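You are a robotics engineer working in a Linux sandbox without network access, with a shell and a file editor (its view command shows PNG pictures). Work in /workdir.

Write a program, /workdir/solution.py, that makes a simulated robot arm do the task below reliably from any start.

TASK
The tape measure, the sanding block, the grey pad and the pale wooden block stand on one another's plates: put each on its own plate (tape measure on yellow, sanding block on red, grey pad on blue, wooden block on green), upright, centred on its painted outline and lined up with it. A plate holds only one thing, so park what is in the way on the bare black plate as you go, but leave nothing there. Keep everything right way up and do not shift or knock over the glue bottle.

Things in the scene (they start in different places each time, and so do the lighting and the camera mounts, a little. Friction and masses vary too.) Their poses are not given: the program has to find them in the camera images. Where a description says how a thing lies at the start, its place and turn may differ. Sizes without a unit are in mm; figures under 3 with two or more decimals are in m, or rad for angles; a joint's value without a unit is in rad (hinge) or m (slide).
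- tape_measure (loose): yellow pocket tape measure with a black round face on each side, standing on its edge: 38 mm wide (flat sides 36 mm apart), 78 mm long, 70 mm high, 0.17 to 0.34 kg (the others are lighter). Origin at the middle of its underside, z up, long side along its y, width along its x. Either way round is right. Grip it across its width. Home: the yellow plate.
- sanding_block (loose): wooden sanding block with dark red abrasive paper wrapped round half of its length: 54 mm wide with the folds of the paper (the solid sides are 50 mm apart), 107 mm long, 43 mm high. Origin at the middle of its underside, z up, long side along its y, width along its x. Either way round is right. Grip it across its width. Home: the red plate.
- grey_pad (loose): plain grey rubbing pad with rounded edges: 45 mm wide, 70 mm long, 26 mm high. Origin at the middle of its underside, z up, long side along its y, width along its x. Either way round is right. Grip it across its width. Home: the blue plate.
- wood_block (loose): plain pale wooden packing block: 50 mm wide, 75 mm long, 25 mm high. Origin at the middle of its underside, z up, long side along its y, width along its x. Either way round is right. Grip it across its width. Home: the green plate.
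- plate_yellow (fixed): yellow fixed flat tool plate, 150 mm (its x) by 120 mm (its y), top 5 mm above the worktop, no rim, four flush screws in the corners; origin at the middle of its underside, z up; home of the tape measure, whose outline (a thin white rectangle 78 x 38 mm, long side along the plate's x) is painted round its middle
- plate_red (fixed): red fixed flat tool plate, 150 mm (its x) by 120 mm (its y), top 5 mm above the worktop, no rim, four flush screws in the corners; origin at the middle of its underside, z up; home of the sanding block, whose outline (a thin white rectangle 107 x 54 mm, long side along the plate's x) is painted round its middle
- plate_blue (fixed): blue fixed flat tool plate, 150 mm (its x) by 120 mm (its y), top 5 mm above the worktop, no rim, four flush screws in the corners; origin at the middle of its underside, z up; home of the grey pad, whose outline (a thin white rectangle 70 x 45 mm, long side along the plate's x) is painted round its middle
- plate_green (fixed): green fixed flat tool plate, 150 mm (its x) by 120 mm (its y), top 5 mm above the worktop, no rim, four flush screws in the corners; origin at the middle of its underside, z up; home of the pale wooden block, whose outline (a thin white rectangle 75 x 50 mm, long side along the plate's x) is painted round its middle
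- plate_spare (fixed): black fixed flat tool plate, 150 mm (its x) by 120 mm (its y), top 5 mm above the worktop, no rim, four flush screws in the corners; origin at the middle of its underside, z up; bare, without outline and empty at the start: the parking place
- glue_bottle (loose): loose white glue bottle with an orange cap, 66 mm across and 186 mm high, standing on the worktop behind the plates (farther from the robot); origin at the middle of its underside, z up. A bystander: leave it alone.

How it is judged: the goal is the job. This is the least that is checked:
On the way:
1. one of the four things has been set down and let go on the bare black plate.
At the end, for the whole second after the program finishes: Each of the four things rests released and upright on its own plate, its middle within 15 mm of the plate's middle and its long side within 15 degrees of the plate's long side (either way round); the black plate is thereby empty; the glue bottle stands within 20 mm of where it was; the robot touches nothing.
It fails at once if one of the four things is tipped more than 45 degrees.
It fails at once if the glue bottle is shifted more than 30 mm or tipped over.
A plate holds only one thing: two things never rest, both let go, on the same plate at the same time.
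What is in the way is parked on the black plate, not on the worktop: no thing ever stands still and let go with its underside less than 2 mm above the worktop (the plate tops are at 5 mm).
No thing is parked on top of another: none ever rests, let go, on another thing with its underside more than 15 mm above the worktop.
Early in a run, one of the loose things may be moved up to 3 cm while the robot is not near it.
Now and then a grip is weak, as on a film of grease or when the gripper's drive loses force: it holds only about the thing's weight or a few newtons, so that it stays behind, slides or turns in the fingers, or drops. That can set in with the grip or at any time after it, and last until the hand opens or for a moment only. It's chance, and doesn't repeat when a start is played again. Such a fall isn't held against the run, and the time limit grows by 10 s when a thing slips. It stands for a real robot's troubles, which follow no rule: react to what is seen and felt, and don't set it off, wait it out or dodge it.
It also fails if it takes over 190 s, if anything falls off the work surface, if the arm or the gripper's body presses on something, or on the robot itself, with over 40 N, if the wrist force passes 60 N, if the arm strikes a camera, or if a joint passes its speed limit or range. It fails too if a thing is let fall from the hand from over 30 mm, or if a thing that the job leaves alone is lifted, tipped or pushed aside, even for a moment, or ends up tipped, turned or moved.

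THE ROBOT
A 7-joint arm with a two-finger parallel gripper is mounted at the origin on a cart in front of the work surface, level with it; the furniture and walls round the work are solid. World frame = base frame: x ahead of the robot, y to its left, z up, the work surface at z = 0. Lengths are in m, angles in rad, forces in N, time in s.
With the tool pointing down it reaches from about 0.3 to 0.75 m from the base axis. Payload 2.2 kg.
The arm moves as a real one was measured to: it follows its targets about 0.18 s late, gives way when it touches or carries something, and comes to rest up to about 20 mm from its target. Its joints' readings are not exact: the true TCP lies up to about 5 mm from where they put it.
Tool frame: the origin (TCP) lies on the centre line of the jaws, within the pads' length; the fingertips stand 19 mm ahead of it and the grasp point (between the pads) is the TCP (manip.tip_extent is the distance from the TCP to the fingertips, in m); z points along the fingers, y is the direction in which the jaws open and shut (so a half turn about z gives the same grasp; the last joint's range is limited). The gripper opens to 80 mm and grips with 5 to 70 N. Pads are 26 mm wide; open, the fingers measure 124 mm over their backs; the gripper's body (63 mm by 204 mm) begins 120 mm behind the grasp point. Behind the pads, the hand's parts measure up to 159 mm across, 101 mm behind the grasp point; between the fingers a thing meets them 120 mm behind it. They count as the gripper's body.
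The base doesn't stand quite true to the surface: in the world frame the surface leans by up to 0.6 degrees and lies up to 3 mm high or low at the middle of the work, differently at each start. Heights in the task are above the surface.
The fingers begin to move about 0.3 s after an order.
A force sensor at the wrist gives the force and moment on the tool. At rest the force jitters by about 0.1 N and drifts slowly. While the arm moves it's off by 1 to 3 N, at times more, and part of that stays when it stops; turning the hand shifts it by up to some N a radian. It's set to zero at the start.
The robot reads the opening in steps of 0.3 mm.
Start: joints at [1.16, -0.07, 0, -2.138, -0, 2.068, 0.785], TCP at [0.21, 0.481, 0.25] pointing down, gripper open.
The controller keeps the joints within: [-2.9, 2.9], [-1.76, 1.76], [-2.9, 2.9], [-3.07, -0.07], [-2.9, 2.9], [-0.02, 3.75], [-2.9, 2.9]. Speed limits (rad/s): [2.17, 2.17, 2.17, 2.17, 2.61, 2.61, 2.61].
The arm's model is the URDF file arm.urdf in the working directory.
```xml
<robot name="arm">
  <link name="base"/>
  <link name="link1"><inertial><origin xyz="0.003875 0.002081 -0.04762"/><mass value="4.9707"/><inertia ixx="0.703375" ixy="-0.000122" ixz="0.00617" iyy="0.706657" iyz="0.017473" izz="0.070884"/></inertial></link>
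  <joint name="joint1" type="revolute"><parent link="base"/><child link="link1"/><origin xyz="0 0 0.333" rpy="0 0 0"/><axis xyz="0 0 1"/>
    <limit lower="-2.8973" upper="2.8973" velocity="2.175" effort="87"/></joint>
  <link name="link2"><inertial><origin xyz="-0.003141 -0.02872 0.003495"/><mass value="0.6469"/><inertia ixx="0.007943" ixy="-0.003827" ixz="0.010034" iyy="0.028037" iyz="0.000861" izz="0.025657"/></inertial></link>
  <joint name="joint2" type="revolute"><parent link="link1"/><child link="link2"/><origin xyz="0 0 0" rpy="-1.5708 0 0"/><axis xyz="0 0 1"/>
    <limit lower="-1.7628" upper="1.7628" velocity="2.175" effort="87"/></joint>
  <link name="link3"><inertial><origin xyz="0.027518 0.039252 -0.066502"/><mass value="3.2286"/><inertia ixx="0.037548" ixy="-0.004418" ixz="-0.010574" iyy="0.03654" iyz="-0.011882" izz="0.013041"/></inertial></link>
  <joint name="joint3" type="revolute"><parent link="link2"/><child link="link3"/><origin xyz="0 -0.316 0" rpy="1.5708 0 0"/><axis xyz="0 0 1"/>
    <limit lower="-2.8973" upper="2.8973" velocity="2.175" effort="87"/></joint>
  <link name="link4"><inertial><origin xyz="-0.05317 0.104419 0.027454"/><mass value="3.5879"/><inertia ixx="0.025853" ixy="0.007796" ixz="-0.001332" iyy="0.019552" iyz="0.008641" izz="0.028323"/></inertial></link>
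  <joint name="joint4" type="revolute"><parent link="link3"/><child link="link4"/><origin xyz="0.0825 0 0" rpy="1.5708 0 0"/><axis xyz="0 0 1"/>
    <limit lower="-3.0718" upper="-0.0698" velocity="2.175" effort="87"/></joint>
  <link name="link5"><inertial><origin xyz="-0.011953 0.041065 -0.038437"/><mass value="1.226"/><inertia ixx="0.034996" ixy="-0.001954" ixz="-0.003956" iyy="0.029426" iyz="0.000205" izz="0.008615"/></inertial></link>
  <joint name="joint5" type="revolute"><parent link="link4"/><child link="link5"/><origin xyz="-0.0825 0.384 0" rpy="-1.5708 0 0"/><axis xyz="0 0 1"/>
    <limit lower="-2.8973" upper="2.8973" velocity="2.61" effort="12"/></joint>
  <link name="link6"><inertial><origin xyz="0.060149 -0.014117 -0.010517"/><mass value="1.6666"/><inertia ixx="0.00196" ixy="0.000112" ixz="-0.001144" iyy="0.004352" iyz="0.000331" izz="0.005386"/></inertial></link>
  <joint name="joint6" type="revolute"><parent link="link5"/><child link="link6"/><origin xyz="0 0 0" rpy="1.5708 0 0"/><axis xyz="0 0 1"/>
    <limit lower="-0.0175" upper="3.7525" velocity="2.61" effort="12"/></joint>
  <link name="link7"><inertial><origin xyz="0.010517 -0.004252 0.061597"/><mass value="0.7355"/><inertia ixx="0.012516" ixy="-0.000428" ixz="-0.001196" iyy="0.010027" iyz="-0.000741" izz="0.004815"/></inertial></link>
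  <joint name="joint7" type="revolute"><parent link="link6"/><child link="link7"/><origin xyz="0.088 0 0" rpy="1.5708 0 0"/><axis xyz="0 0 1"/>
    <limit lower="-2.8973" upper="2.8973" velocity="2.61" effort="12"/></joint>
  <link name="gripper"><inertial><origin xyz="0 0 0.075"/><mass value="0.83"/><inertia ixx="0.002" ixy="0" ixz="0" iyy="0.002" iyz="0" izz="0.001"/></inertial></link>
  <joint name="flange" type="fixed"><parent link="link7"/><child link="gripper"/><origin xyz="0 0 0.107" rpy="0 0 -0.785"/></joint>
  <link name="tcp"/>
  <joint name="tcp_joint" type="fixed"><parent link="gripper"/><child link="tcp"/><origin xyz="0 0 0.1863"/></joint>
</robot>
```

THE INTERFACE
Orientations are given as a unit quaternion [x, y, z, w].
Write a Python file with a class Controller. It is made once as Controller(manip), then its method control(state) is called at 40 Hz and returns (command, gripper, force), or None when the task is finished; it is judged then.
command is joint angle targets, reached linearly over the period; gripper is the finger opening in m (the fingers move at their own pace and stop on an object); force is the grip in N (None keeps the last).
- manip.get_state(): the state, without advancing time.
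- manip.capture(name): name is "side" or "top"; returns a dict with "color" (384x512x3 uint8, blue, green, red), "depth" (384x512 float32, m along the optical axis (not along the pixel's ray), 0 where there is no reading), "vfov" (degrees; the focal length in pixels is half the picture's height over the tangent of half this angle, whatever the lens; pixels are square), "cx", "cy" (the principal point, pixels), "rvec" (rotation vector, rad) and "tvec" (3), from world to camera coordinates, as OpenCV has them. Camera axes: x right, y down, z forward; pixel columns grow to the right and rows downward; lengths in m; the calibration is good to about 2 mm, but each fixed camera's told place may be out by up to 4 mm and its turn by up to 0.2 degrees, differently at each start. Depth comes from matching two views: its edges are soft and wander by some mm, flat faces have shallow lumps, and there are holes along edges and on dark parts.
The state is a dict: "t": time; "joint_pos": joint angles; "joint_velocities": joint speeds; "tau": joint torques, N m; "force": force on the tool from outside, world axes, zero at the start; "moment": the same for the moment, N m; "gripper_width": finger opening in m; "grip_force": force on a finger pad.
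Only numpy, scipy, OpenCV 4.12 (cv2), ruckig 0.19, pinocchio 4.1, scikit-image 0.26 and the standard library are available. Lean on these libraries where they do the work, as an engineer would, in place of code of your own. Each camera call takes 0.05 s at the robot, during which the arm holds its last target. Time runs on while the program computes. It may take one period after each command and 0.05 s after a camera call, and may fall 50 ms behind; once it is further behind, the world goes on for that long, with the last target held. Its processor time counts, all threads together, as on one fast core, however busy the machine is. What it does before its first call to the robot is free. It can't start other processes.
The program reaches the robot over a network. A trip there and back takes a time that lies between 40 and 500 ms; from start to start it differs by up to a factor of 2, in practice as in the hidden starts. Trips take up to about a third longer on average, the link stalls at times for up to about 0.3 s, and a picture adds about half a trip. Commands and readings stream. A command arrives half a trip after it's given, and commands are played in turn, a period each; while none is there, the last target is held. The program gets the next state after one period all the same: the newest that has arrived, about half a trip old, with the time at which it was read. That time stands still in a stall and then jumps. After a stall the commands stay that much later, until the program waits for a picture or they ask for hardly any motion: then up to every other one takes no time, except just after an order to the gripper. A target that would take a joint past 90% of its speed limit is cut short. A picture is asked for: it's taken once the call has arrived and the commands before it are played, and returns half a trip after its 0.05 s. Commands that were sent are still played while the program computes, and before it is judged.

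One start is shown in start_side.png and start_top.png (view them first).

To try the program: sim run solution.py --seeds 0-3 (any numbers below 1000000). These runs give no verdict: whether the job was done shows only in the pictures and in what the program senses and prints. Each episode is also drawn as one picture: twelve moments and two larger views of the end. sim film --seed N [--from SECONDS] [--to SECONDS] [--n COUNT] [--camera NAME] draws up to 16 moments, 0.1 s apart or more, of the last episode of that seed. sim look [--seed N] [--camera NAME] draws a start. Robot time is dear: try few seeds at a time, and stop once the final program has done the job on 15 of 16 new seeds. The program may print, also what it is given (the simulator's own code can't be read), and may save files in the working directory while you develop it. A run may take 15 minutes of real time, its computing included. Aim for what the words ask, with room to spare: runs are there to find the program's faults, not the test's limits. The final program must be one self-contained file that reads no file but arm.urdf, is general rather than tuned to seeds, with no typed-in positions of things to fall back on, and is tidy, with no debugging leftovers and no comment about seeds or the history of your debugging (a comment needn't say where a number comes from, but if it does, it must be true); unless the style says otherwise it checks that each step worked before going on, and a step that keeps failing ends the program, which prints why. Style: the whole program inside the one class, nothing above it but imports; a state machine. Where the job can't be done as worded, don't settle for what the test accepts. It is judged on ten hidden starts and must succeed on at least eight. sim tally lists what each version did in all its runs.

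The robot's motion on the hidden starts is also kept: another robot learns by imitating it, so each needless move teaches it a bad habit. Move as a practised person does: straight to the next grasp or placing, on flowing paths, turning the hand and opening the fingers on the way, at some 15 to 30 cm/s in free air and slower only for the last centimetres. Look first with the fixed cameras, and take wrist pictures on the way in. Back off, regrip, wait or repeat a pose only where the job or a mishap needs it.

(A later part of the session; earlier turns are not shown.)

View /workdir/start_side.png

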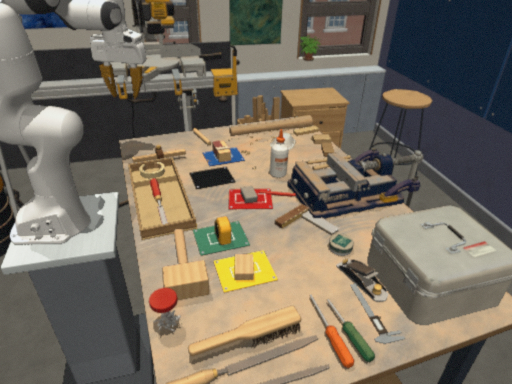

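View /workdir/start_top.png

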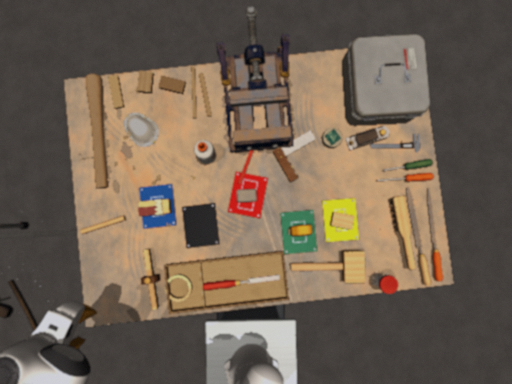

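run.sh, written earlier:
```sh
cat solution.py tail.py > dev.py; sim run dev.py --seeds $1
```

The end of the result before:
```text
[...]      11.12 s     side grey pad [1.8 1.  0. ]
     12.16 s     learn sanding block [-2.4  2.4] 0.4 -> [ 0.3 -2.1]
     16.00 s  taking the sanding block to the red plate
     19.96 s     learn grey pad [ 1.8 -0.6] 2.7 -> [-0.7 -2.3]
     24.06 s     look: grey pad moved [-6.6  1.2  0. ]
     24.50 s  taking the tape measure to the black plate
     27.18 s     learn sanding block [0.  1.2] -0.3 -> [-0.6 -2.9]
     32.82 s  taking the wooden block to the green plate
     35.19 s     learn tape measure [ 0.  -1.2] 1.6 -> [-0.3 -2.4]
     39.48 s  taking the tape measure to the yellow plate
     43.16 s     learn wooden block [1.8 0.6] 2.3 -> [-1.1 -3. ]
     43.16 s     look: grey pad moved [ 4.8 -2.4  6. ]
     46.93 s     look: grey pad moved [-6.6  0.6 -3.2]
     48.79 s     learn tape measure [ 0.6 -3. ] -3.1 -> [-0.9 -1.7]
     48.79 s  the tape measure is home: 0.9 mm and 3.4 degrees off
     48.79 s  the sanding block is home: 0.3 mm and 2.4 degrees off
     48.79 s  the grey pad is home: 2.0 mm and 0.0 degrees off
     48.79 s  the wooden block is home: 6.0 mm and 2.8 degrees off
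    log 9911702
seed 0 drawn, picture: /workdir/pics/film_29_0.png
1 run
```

```bash
cd /workdir; python3 rp.py 9911702 0 25
```

View /workdir/p.png

View /workdir/pics/film_29_0.png

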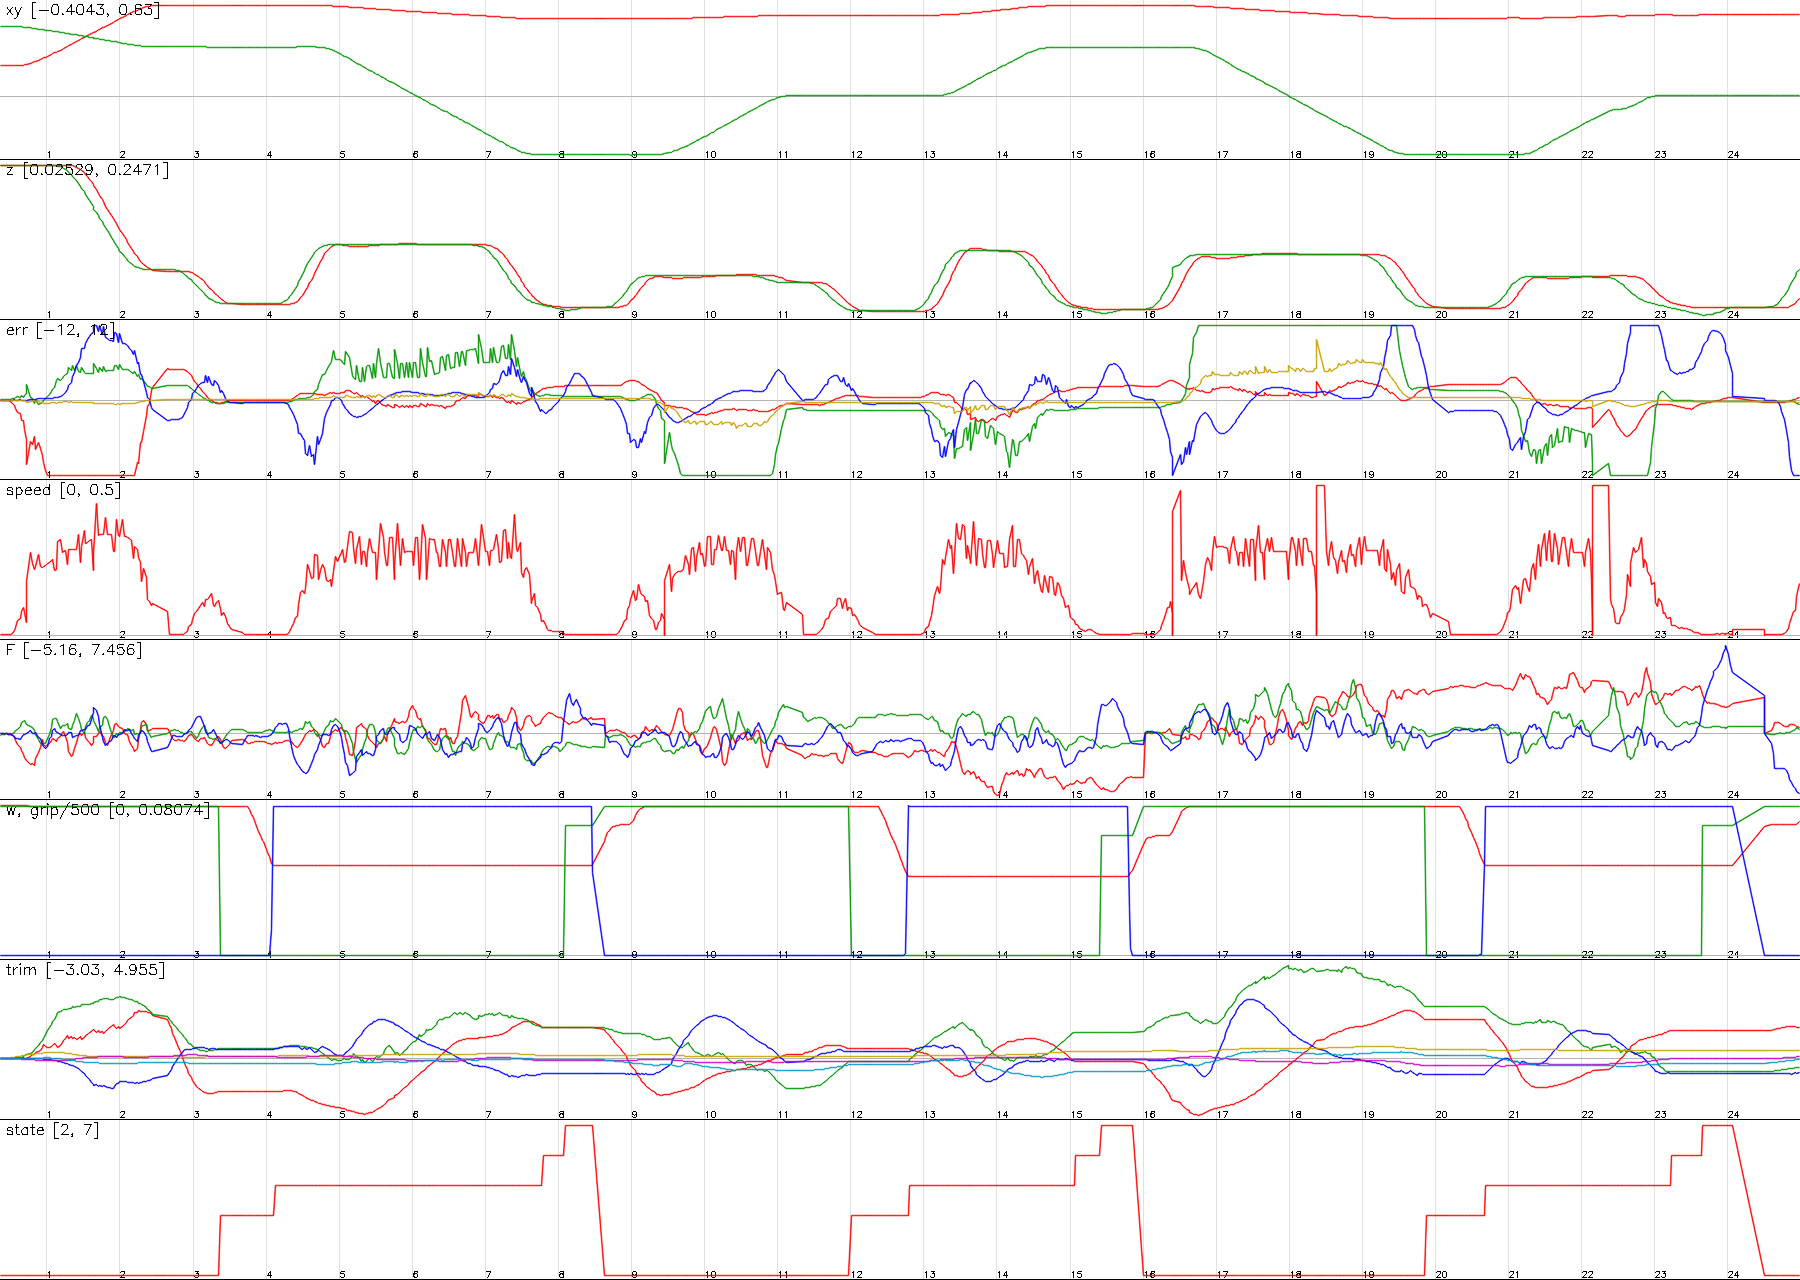

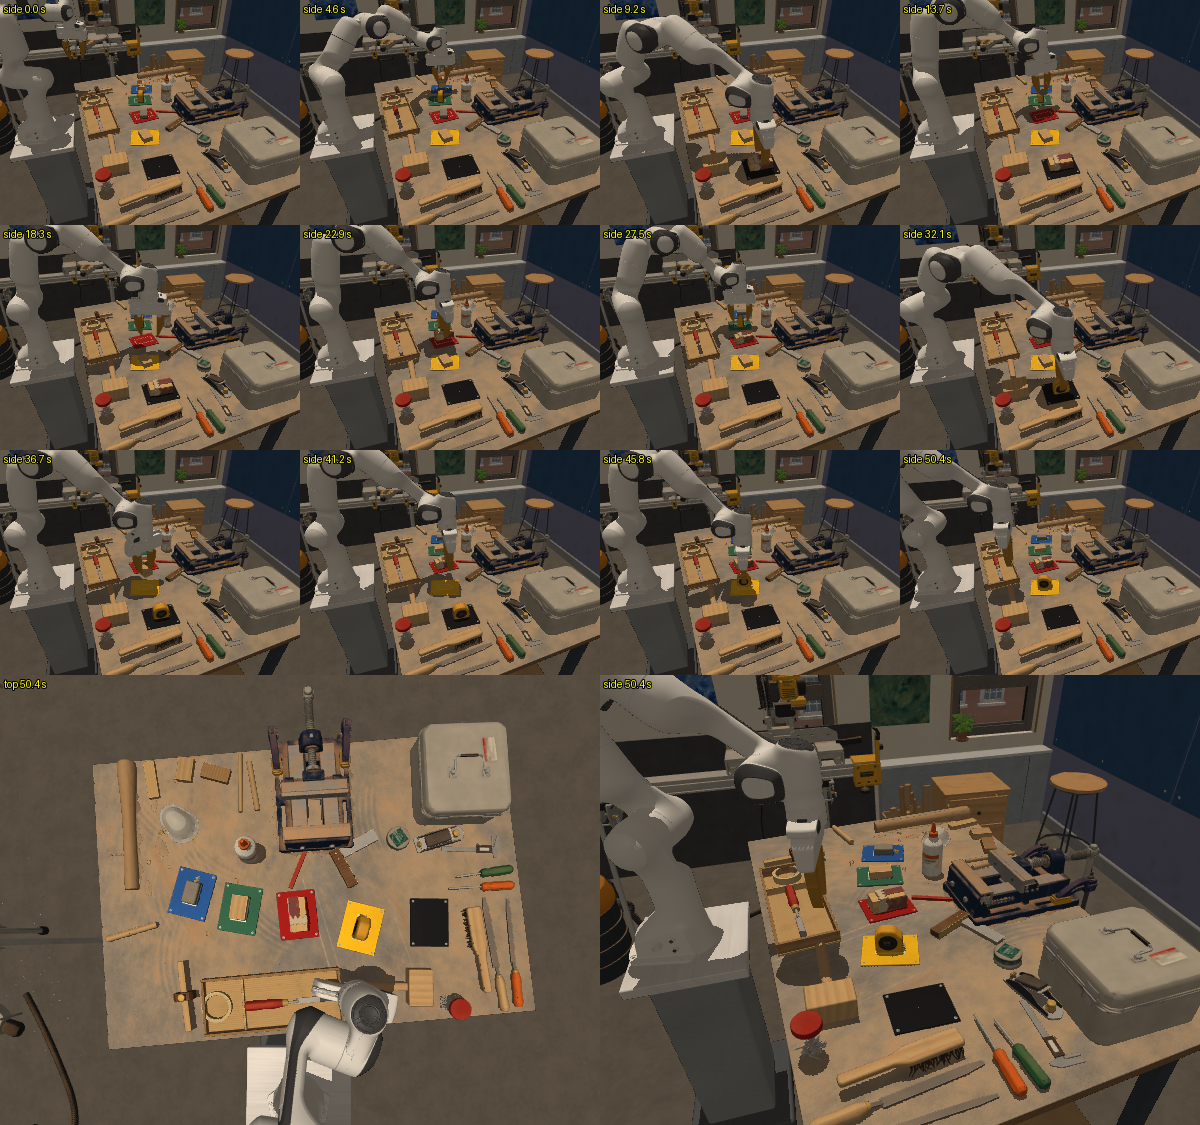

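```bash
cd /workdir; cat > rv.py <<'E'
from tp import *
import sys
def load(i):
    L,P=pickle.load(open('data/r%s.pkl'%i,'rb'));m=M();m.d={P[0][2]+'0':P[0][3],P[1][2]+'0':P[1][3]};c=Controller(m);c._survey();return c,L,P
if __name__=='__main__':
  c,L,P=load(sys.argv[1]);rows=[]
  for t,st,n,p in P[2:]:
    if n!='top' or t<19: continue
    v=c._view(n,p);row=[]
    for th in c.things.values(): th.pose=None
    for th in c.things.values():
        pl=c.plates[th.home];u=c._project(v,np.r_[pl[:2],.02][None])[0][0].astype(int)-20
        im=cv2.resize(v.color[u[1]:u[1]+40,u[0]:u[0]+40],None,fx=6,fy=6,interpolation=cv2.INTER_CUBIC)
        q=c._locate(v,th,pl)
        if q is not None:
            for qq,col in((c.dbg[0],(0,0,0)),(q,(255,0,255))):
                X=c._project(v,c._placed(c._shape(th)[0]+[0,0,.005],qq))[0]
                cv2.polylines(im,[cv2.convexHull(((X-u+.5)*6-.5).round().astype('i'))],True,col)
            cv2.putText(im,str((q-pl)[:2]*1e3),(2,15),0,.5,(255,255,255));cv2.putText(im,str((c.dbg[0]-pl)[:2]*1e3)+'%.2f'%c.dbg[1],(2,232),0,.5,(0,0,0))
        row.append(im)
    rows.append(np.vstack(row))
  cv2.imwrite('a.png',np.hstack(rows[-8:]))
E
python3 rv.py 9911702
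```

View /workdir/a.png

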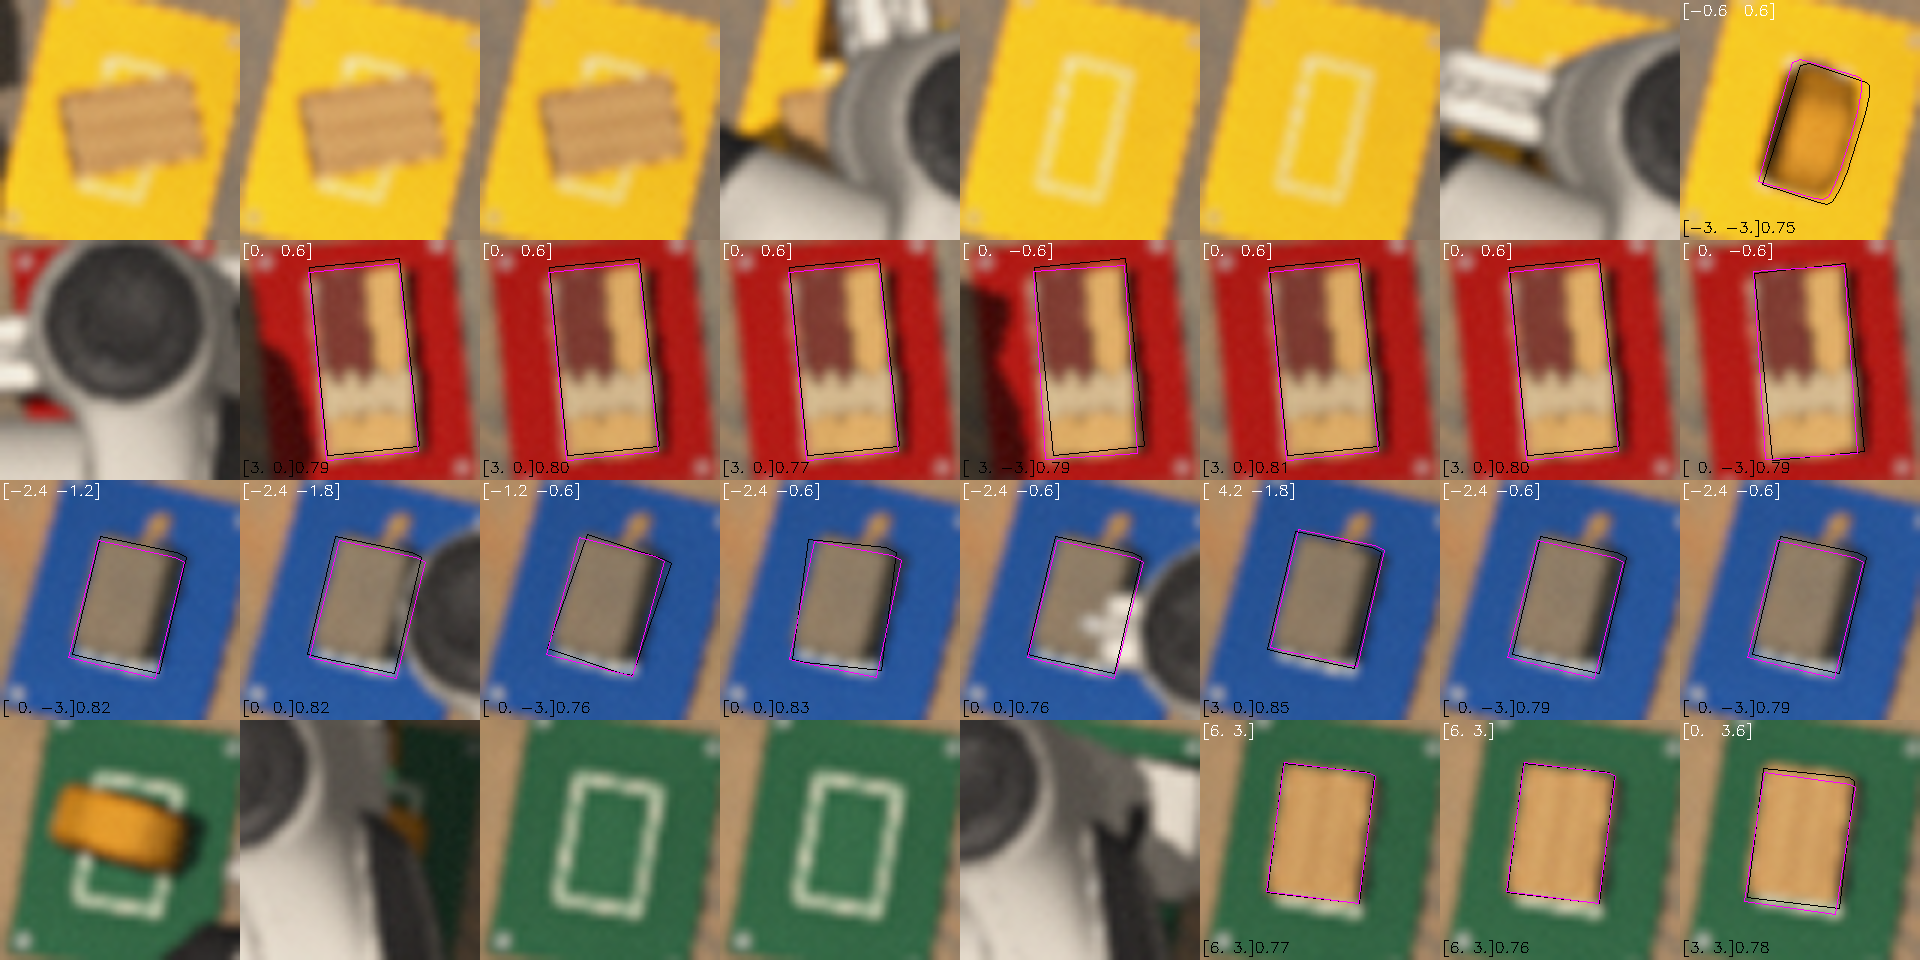

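```bash
cd /workdir; cat > e5.py <<'E'
from ed import *
rep('def _fit_edges(self, view, corners, pose, doubt, ridges=()):','def _fit_edges(self, view, corners, pose, doubt, ridges=(), paint=None):')
rep('''`ridges` are pairs of indices into `corners`.
''','''`ridges` are pairs of indices into `corners`;
        `paint` is a direction in colour space whose edges do not count.
''')
rep('''        contrast = np.sqrt(np.linalg.norm(profile''','''        if paint is not None:
            profile -= 0.9 * (profile @ paint)[..., None] * paint
        contrast = np.sqrt(np.linalg.norm(profile''')
rep('''        return self._fit_edges(view, corners + [0, 0, self._base(pose)], pose, doubt, ridges)
''','''        paint = self.paints.get(self._plate_under(pose)) if view.camera == "top" else None
        return self._fit_edges(view, corners + [0, 0, self._base(pose)], pose, doubt, ridges, paint)
''')
rep('''        starts = self._identify(top)
''','''        self.paints = {thing.home: self._paint(top, thing) for thing in self.things.values()}
        starts = self._identify(top)
''')
rep("        self.plates = {}\n","        self.plates, self.paints = {}, {}\n")
rep('''    @staticmethod
    def _shape(''','''    def _paint(self, view, thing):
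        """The direction in colour space from a thing's plate to the white outline on it."""
        plate = self.plates[thing.home]
        grid = np.array(list(product(np.linspace(-0.45, 0.45, 60), np.linspace(-0.3, 0.3, 30), (1.0,)))) * self.PLATE
        pixels = self._project(view, self._placed(grid, plate))[0][:, None]
        raised = cv2.dilate((view.points[..., 2] > 0.016).astype(np.uint8), np.ones((3, 3), np.uint8))
        colours = self._sample(view.color, pixels)[self._sample(raised, pixels, cv2.INTER_NEAREST) == 0].astype(float)
        plain = np.median(colours, axis=0)
        direction = colours[np.argsort(colours.min(axis=1))[-25:]].mean(axis=0) - plain
        return direction / max(np.linalg.norm(direction), 1.0)

    @staticmethod
    def _shape(''')
rep("            self.rest_force = self.rest_force + self.force\n","")
rep('''        miss = self.hand - job.grasp
''','''        miss = self.hand - job.grasp
        if miss[2] > self._overlap(job.thing) + 0.01:  # empty in free air: follow the sensor's drift
            self.rest_force[2] += 0.02 * self.force[2]
''')
rep("self.rest_force = 0.0","self.rest_force = np.zeros(3)")
E
python3 e5.py; python3 rv.py 9911702; OMP_NUM_THREADS=1 python3 tp.py | tail -24; python3 -c "
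from tp import *
np.set_printoptions(precision=2)
for f in sorted(glob.glob('data/[gh]*'))[:12]:
    m=M();m.d=pickle.load(open(f,'rb'));c=Controller(m);c._survey();print(*c.paints.values())"
```

View /workdir/a.png

View /workdir/t1.png

```text
tape measure
(side colour, side depth, top depth, scores)
[-0.5 -1.1 -2.3 -0.6 -3.6 -2.9 -0.7 -1.7 -1.1  6.  -5.   7.6 -6.8]
[1.4 3.2 3.2 1.7 3.8 3.8 1.7 1.4 3.5 1.2 1.  0.5 0.7]
[ -2.4  -6.   -9.2  -3.  -12.  -11.1  -2.   -3.7  -8.8   3.6  -6.5   6.3  -8.1]
[ 4.2  7.   6.   3.   3.   6.   4.  -0.7  5.1  8.  -2.9  8.8 -4.5]
sanding block
(side colour, side depth, top depth, scores)
[-0.8 -1.5  0.1  0.3  1.6 -0.6 -0.8 -1.  -0.2  7.7 -3.7  8.2 -6.7]
[1.2 4.1 1.7 1.9 3.7 2.5 1.5 2.1 2.2 0.8 1.3 0.4 0.8]
[ -3.6 -11.   -5.1  -3.   -6.   -6.   -2.   -3.7  -6.    5.6  -5.9   7.4  -8.2]
[ 1.2  4.   3.2  6.  12.   4.2  1.   5.3  2.8  8.7 -1.6  9.1 -4.6]
grey pad
(side colour, side depth, top depth, scores)
[ 0.4  0.6 -0.5  0.5  1.6 -0.  -0.2 -0.9 -0.   7.1 -5.4  7.6 -7.2]
[1.1 3.4 1.7 1.8 3.  1.6 1.9 2.6 1.8 0.9 0.7 0.5 0.6]
[-2.4 -4.  -4.2 -3.  -6.  -2.8 -5.  -3.7 -2.8  5.2 -6.6  5.8 -8.6]
[ 2.4  9.   4.2  3.   9.   5.1  1.   5.3  6.   8.5 -3.5  8.5 -5.9]
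wooden block
(side colour, side depth, top depth, scores)
[ 0.4 -0.4 -0.   0.5  0.2 -0.5 -0.2 -1.3  0.6  7.6 -3.9  8.  -6.6]
[2.1 2.  1.6 2.3 3.4 2.1 1.7 1.9 2.8 0.8 0.8 0.4 0.7]
[-5.4 -7.  -3.7 -3.  -6.  -4.2 -2.  -3.7 -6.   6.3 -5.6  7.2 -7.6]
[ 3.   3.   2.8  3.   6.   3.2  4.   2.3  7.8  8.8 -2.   8.9 -5.2]
[0.97 0.26 0.01] [0.68 0.71 0.17] [0.19 0.55 0.81] [0.5  0.39 0.77]
[ 0.98  0.2  -0.  ] [0.65 0.74 0.19] [0.28 0.6  0.75] [0.56 0.48 0.67]
[ 0.96  0.29 -0.  ] [0.67 0.74 0.11] [0.3  0.6  0.74] [0.52 0.48 0.71]
[ 0.98  0.17 -0.03] [0.65 0.73 0.2 ] [0.13 0.53 0.84] [0.51 0.49 0.71]
[ 1.   -0.06 -0.02] [ 0.74  0.67 -0.01] [0.03 0.48 0.88] [0.64 0.35 0.68]
[ 1.   -0.05 -0.03] [0.75 0.66 0.01] [0.22 0.54 0.81] [0.67 0.32 0.67]
[ 1.    0.06 -0.01] [0.72 0.69 0.03] [0.18 0.53 0.83] [0.6  0.38 0.71]
[1.   0.01 0.  ] [0.75 0.66 0.01] [0.28 0.59 0.76] [0.58 0.3  0.76]
[ 1.   -0.01 -0.01] [ 0.73  0.69 -0.01] [0.27 0.57 0.78] [0.65 0.33 0.69]
[ 1.    0.07 -0.02] [ 0.74  0.67 -0.03] [0.18 0.54 0.82] [0.59 0.4  0.7 ]
[0.99 0.16 0.  ] [0.69 0.71 0.13] [0.17 0.56 0.81] [0.55 0.48 0.69]
[ 0.97  0.23 -0.  ] [0.67 0.71 0.21] [0.23 0.56 0.8 ] [0.53 0.49 0.7 ]
```

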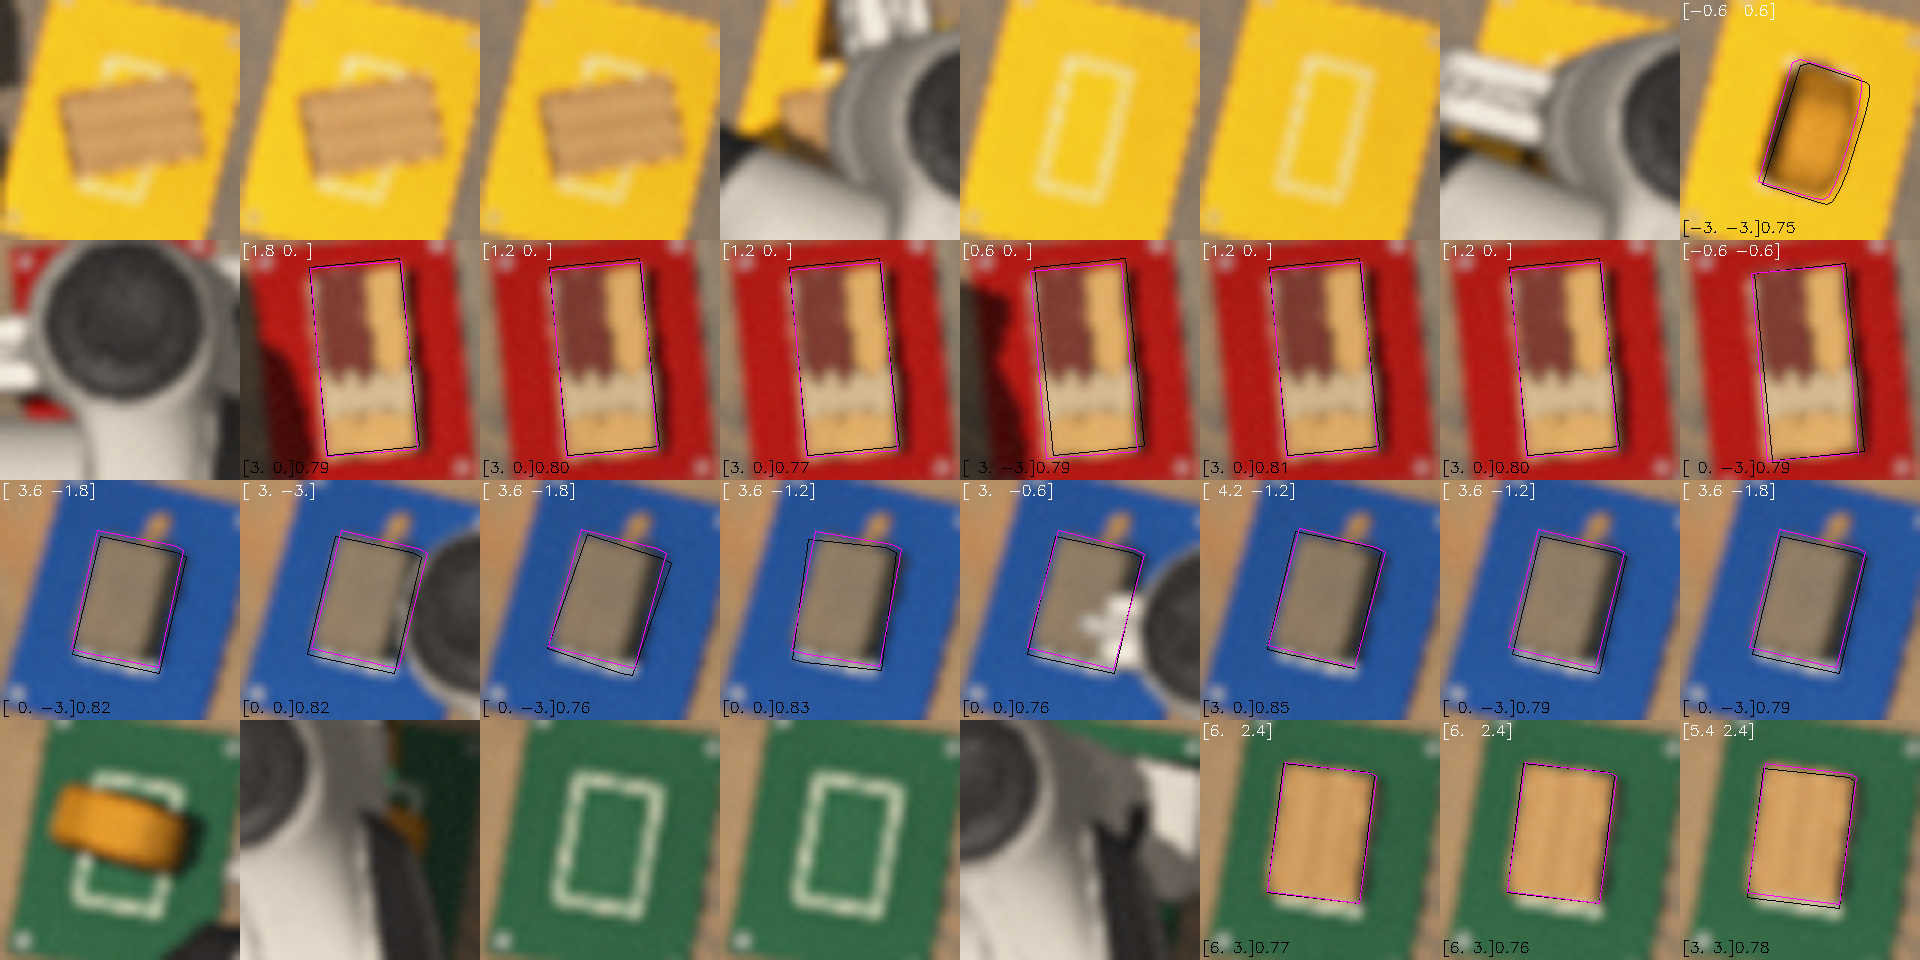

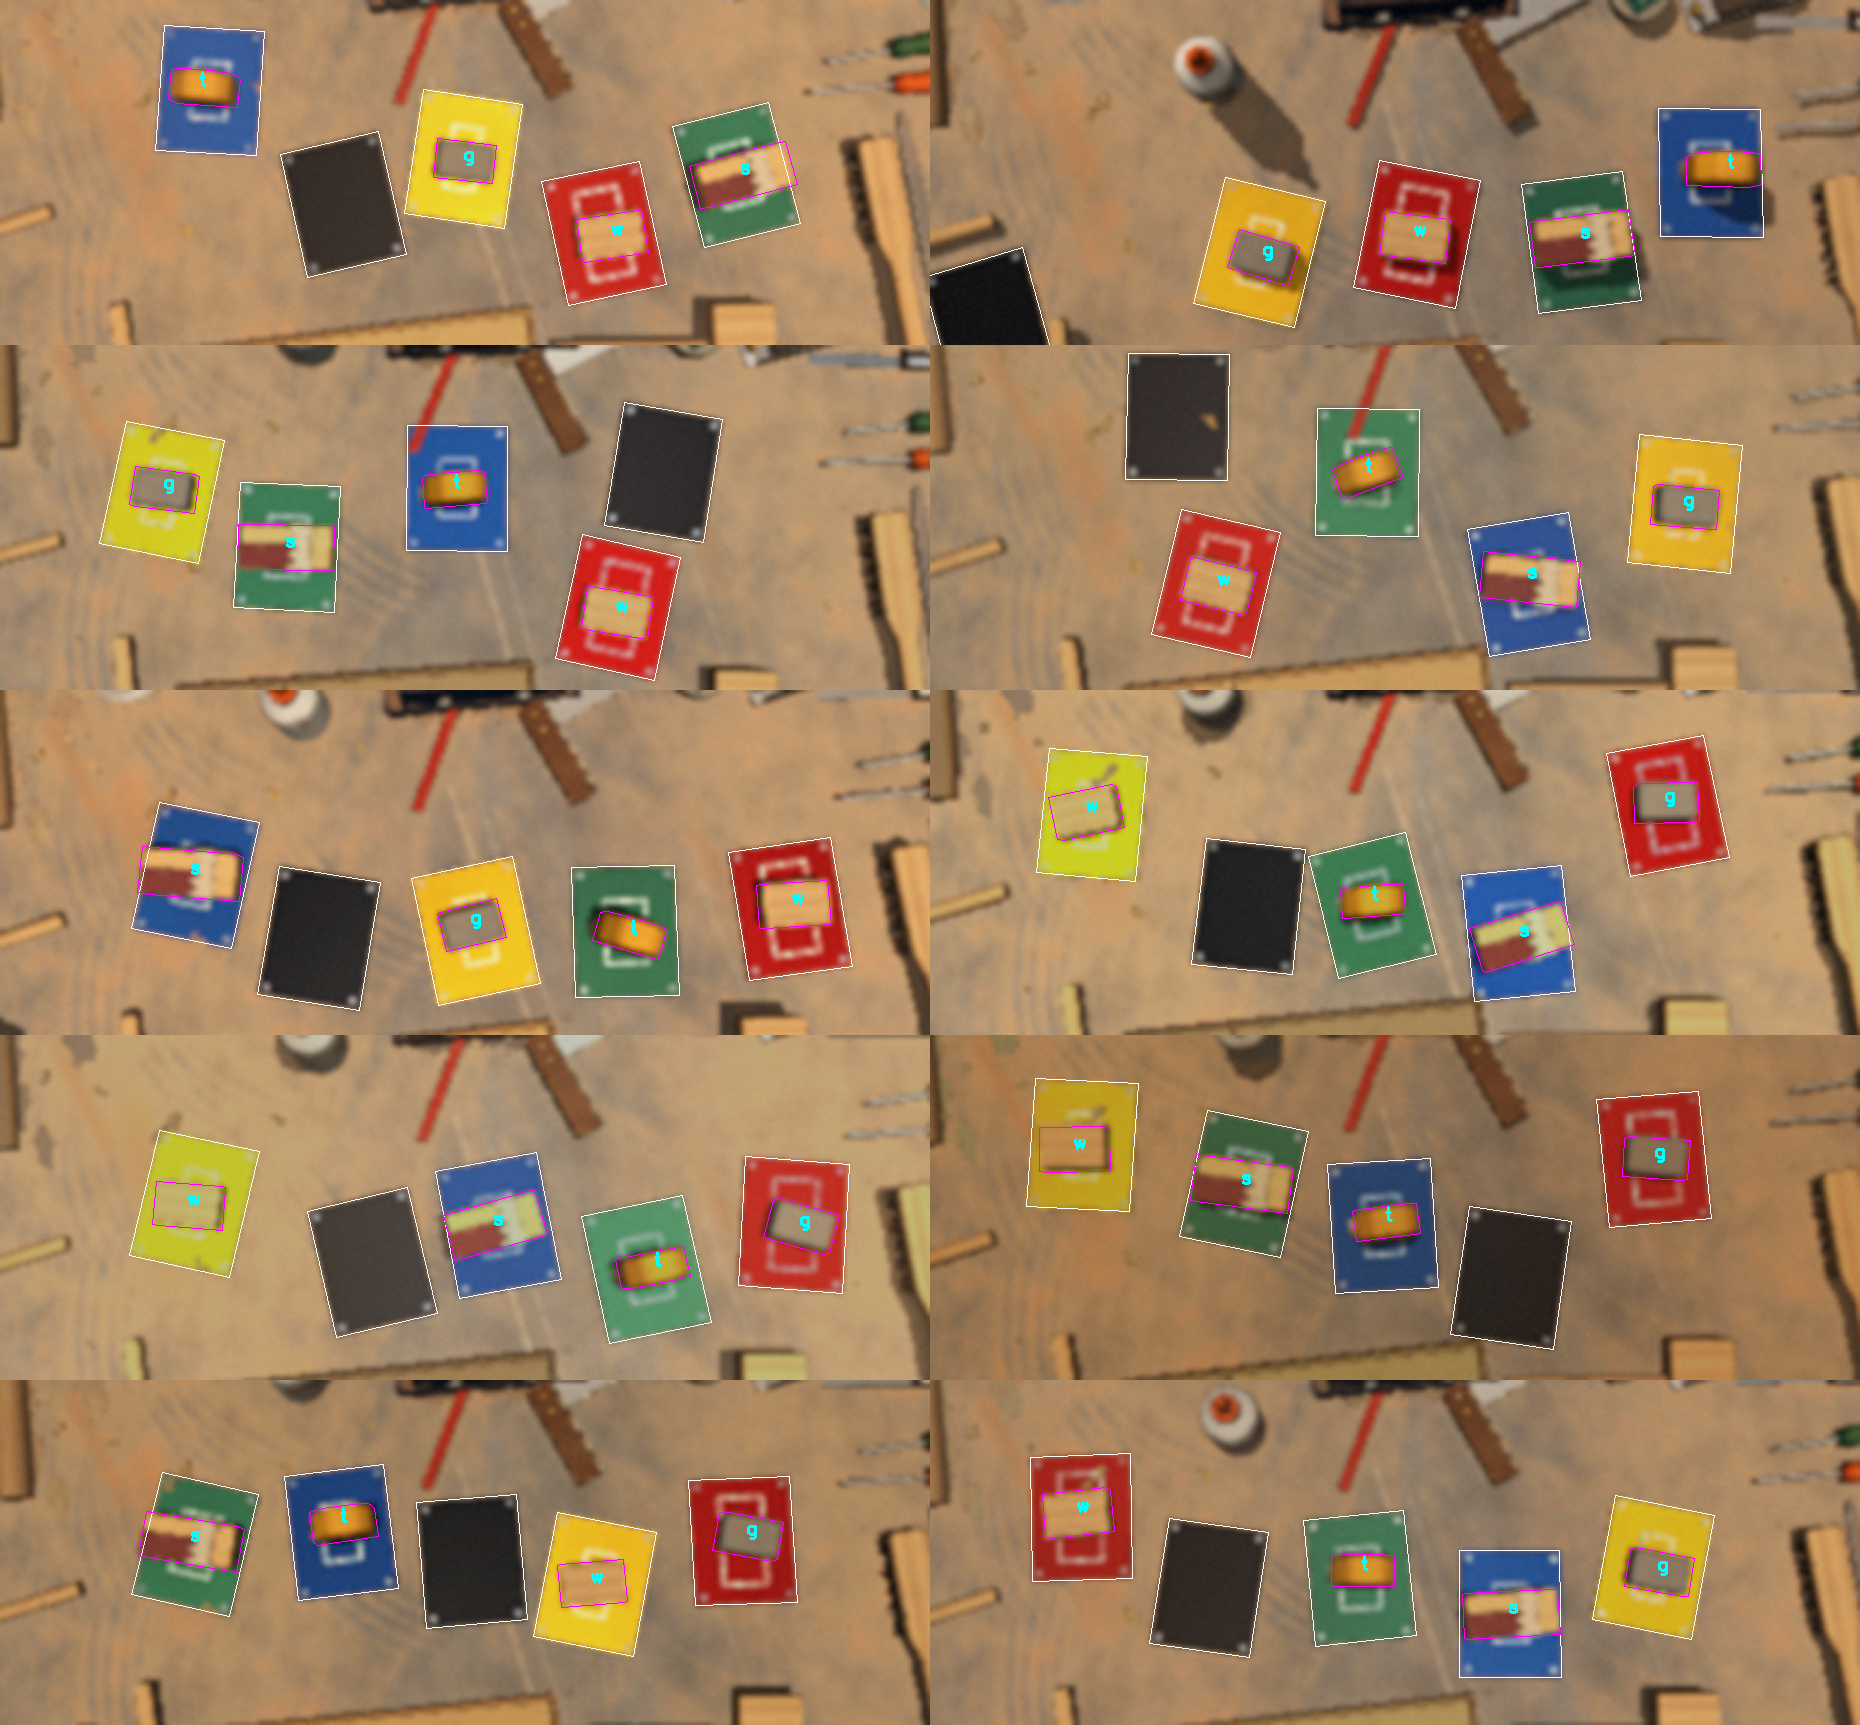

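```bash
cd /workdir; cat > e6.py <<'E'
from ed import *
rep('''        paint = self.paints.get(self._plate_under(pose)) if view.camera == "top" else None
''','''        on_outline = view.camera == "top" and self._plate_under(pose) == thing.home
        paint = self.paints[thing.home] if on_outline else None
''')
sub_method('_update_trim','''
    def _update_trim(self):
        """Integrates the hand's distance from its recent path, which needs no knowledge of the delay."""
        self.history.append(self.goal)
        if not self.fresh or len(self.history) < 8 or self.state not in ("approach", "carry", "touch_down", "withdraw"):
            return
        recent, scale = np.array(self.history)[:-4], np.array([1, 1, 1, 0.1])
        steps, away = np.diff(recent, axis=0) * scale, (self.hand - recent[:-1]) * scale
        along = np.clip(np.sum(steps * away, axis=1) / (np.sum(steps**2, axis=1) + 1e-12), 0, 1)[:, None]
        k = np.argmin(np.linalg.norm(away - along * steps, axis=1))
        error = self._pose_error(recent[k] + along[k] * steps[k] / scale, self.hand[:3], self.hand_rotation)
        if self.state == "touch_down":
            error[2] = 0
        bound = np.repeat([0.005, 0.015], 3)
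        self.trim = np.clip(self.trim + self.TRIM_GAIN * self.DT * np.clip(error, -bound, bound), -3 * bound, 3 * bound)
''')
rep("TRIM_GAIN = 2.0","TRIM_GAIN = 2.5")
E
python3 e6.py; sh run.sh 1-4
```

```text
seed 1: ran (37.5 s, 0.2 s of it while the program computed)
  peaks (forces smoothed over 0.04 s; joint_speed as a share of its limit): {'wrist_N': 5.27, 'joint_speed': 0.69}
  printed:
      0.00 s  taking the wooden block to the black plate
      2.21 s     side wooden block [ 3.6 -1.  -2.7]
      7.31 s  taking the tape measure to the yellow plate
      9.15 s     side tape measure [-1.2  3.   0. ]
     10.29 s     learn wooden block [-10.2   5.4] -1.1 -> [ 4.5 -5.4]
     10.29 s     look: wooden block moved [-10.2   5.4  -1.1]
     15.67 s  taking the grey pad to the blue plate
     18.38 s     learn tape measure [-1.8  1.2] 5.4 -> [ 4.9 -6.2]
     21.84 s  taking the sanding block to the red plate
     25.07 s     learn grey pad [0.  4.2] 2.8 -> [ 5.3 -7.6]
     25.07 s     look: grey pad moved [0.  4.2 2.8]
     28.84 s  taking the wooden block to the green plate
     30.81 s     learn sanding block [ 1.2 -1.2] 0.2 -> [ 4.5 -7.4]
     35.95 s     learn wooden block [-1.8 -2.4] 1.6 -> [ 4.2 -6.3]
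     35.95 s  the tape measure is home: 1.9 mm and 6.3 degrees off
     35.95 s  the sanding block is home: 5.9 mm and 0.7 degrees off
     35.95 s  the grey pad is home: 3.2 mm and 3.0 degrees off
     35.95 s  the wooden block is home: 2.1 mm and 1.5 degrees off
    log 260785
seed 2: ran (41.18 s, 0.09 s of it while the program computed)
  peaks (forces smoothed over 0.04 s; joint_speed as a share of its limit): {'wrist_N': 7.8, 'joint_speed': 0.67}
  printed:
      0.00 s  taking the wooden block to the black plate
      2.59 s     side wooden block [-3.   0.   1.8]
      7.57 s  taking the tape measure to the yellow plate
      9.62 s     side tape measure [ 1.8 -4.  -1.8]
     10.91 s     learn wooden block [3.6 2.4] -0.8 -> [-0.5 -3.4]
     10.91 s     look: wooden block moved [   3.6    2.4 -179.8]
     15.12 s  taking the grey pad to the blue plate
     17.82 s     learn tape measure [3. 0.] 0.9 -> [-1.8 -3.9]
     22.42 s  taking the sanding block to the red plate
     25.02 s     learn grey pad [-1.2 -2.4] -5.9 -> [-1.  -3.3]
     29.28 s  taking the wooden block to the green plate
     32.61 s     learn sanding block [ 0.6 -0.6] 0.6 -> [-1.4 -3.2]
     39.68 s     learn wooden block [1.8 0. ] -1.8 -> [-1.6 -3.6]
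     39.68 s  the tape measure is home: 6.5 mm and 1.4 degrees off
     39.68 s  the sanding block is home: 1.4 mm and 0.6 degrees off
     39.68 s  the grey pad is home: 1.3 mm and 0.8 degrees off
     39.68 s  the wooden block is home: 6.4 mm and 1.9 degrees off
    log 263774
seed 3: ran (56.86 s, 0.19 s of it while the program computed)
  peaks (forces smoothed over 0.04 s; joint_speed as a share of its limit): {'wrist_N': 13.94, 'joint_speed': 0.67}
  printed:
      0.00 s  taking the wooden block to the black plate
      2.44 s     side wooden block [ 0.  -3.  -1.8]
      5.17 s  the wooden block slipped from the fingers
      7.89 s  taking the wooden block to the black plate
      9.25 s     side wooden block [ 1.2 -2.   0.5]
     14.17 s  taking the sanding block to the red plate
     16.98 s     learn wooden block [-2.4 -2.4] 3.0 -> [3.4 1.8]
     18.43 s  the sanding block slipped from the fingers
     20.91 s  taking the sanding block to the red plate
     27.33 s  taking the wooden block to the green plate
     29.51 s     learn sanding block [-2.4  0. ] 0.7 -> [4.6 2.5]
     33.23 s  taking the grey pad to the black plate
     35.73 s     learn wooden block [2.4 1.8] -2.9 -> [4.8 1.9]
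     39.84 s  taking the tape measure to the yellow plate
     43.28 s     learn grey pad [3.  1.2] 0.7 -> [3.  1.8]
     47.54 s  taking the grey pad to the blue plate
     49.69 s     learn tape measure [6.  1.2] 2.3 -> [0.1 2.1]
     49.69 s     look: tape measure moved [6.  1.2 2.3]
     55.40 s     learn grey pad [4.2 1.2] -0.6 -> [-0.   1.8]
     55.40 s     look: grey pad moved [ 4.2  1.2 -0.6]
     55.40 s  the tape measure is home: 6.9 mm and 2.4 degrees off
     55.40 s  the sanding block is home: 1.2 mm and 0.5 degrees off
     55.40 s  the grey pad is home: 7.2 mm and 0.6 degrees off
     55.40 s  the wooden block is home: 5.5 mm and 0.6 degrees off
    log 260805
seed 4: ran (54.06 s, 0.14 s of it while the program computed)
  peaks (forces smoothed over 0.04 s; joint_speed as a share of its limit): {'wrist_N': 7.16, 'joint_speed': 0.68}
  printed:
      0.00 s  taking the sanding block to the black plate
      2.28 s     side sanding block [-1.8  5.   0.9]
      8.56 s  taking the wooden block to the green plate
     10.67 s     side wooden block [1.8 0.  0.5]
     11.67 s     learn sanding block [-6.6  4.2] 0.2 -> [ 2.7 -3.7]
     11.67 s     look: sanding block moved [-6.6  4.2  0.2]
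     12.87 s  the wooden block slipped from the fingers
     15.27 s  taking the wooden block to the green plate
     22.02 s  taking the sanding block to the red plate
     25.63 s     learn wooden block [-2.4 -1.8] -0.8 -> [ 4.8 -3.1]
     28.89 s  taking the tape measure to the black plate
     31.44 s     learn sanding block [-0.6  0. ] 3.3 -> [ 4.9 -3. ]
     35.89 s  taking the grey pad to the blue plate
     39.30 s     learn tape measure [-1.8  4.2] -2.9 -> [ 6.8 -4.3]
     39.30 s     look: tape measure moved [-1.8  4.2 -2.9]
     43.27 s  taking the tape measure to the yellow plate
     46.10 s     learn grey pad [ 1.8 -1.2] 0.6 -> [ 6.1 -3.5]
     52.59 s     learn tape measure [0.  1.2] 1.1 -> [ 5.9 -4. ]
     52.59 s  the tape measure is home: 5.7 mm and 0.9 degrees off
     52.59 s  the sanding block is home: 0.2 mm and 1.4 degrees off
     52.59 s  the grey pad is home: 1.9 mm and 0.2 degrees off
     52.59 s  the wooden block is home: 0.4 mm and 2.4 degrees off
    log 263693
seed 1 drawn, picture: /workdir/pics/film_33_1.png
seed 2 drawn, picture: /workdir/pics/film_33_2.png
seed 3 drawn, picture: /workdir/pics/film_33_3.png
seed 4 drawn, picture: /workdir/pics/film_33_4.png
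4 run
```

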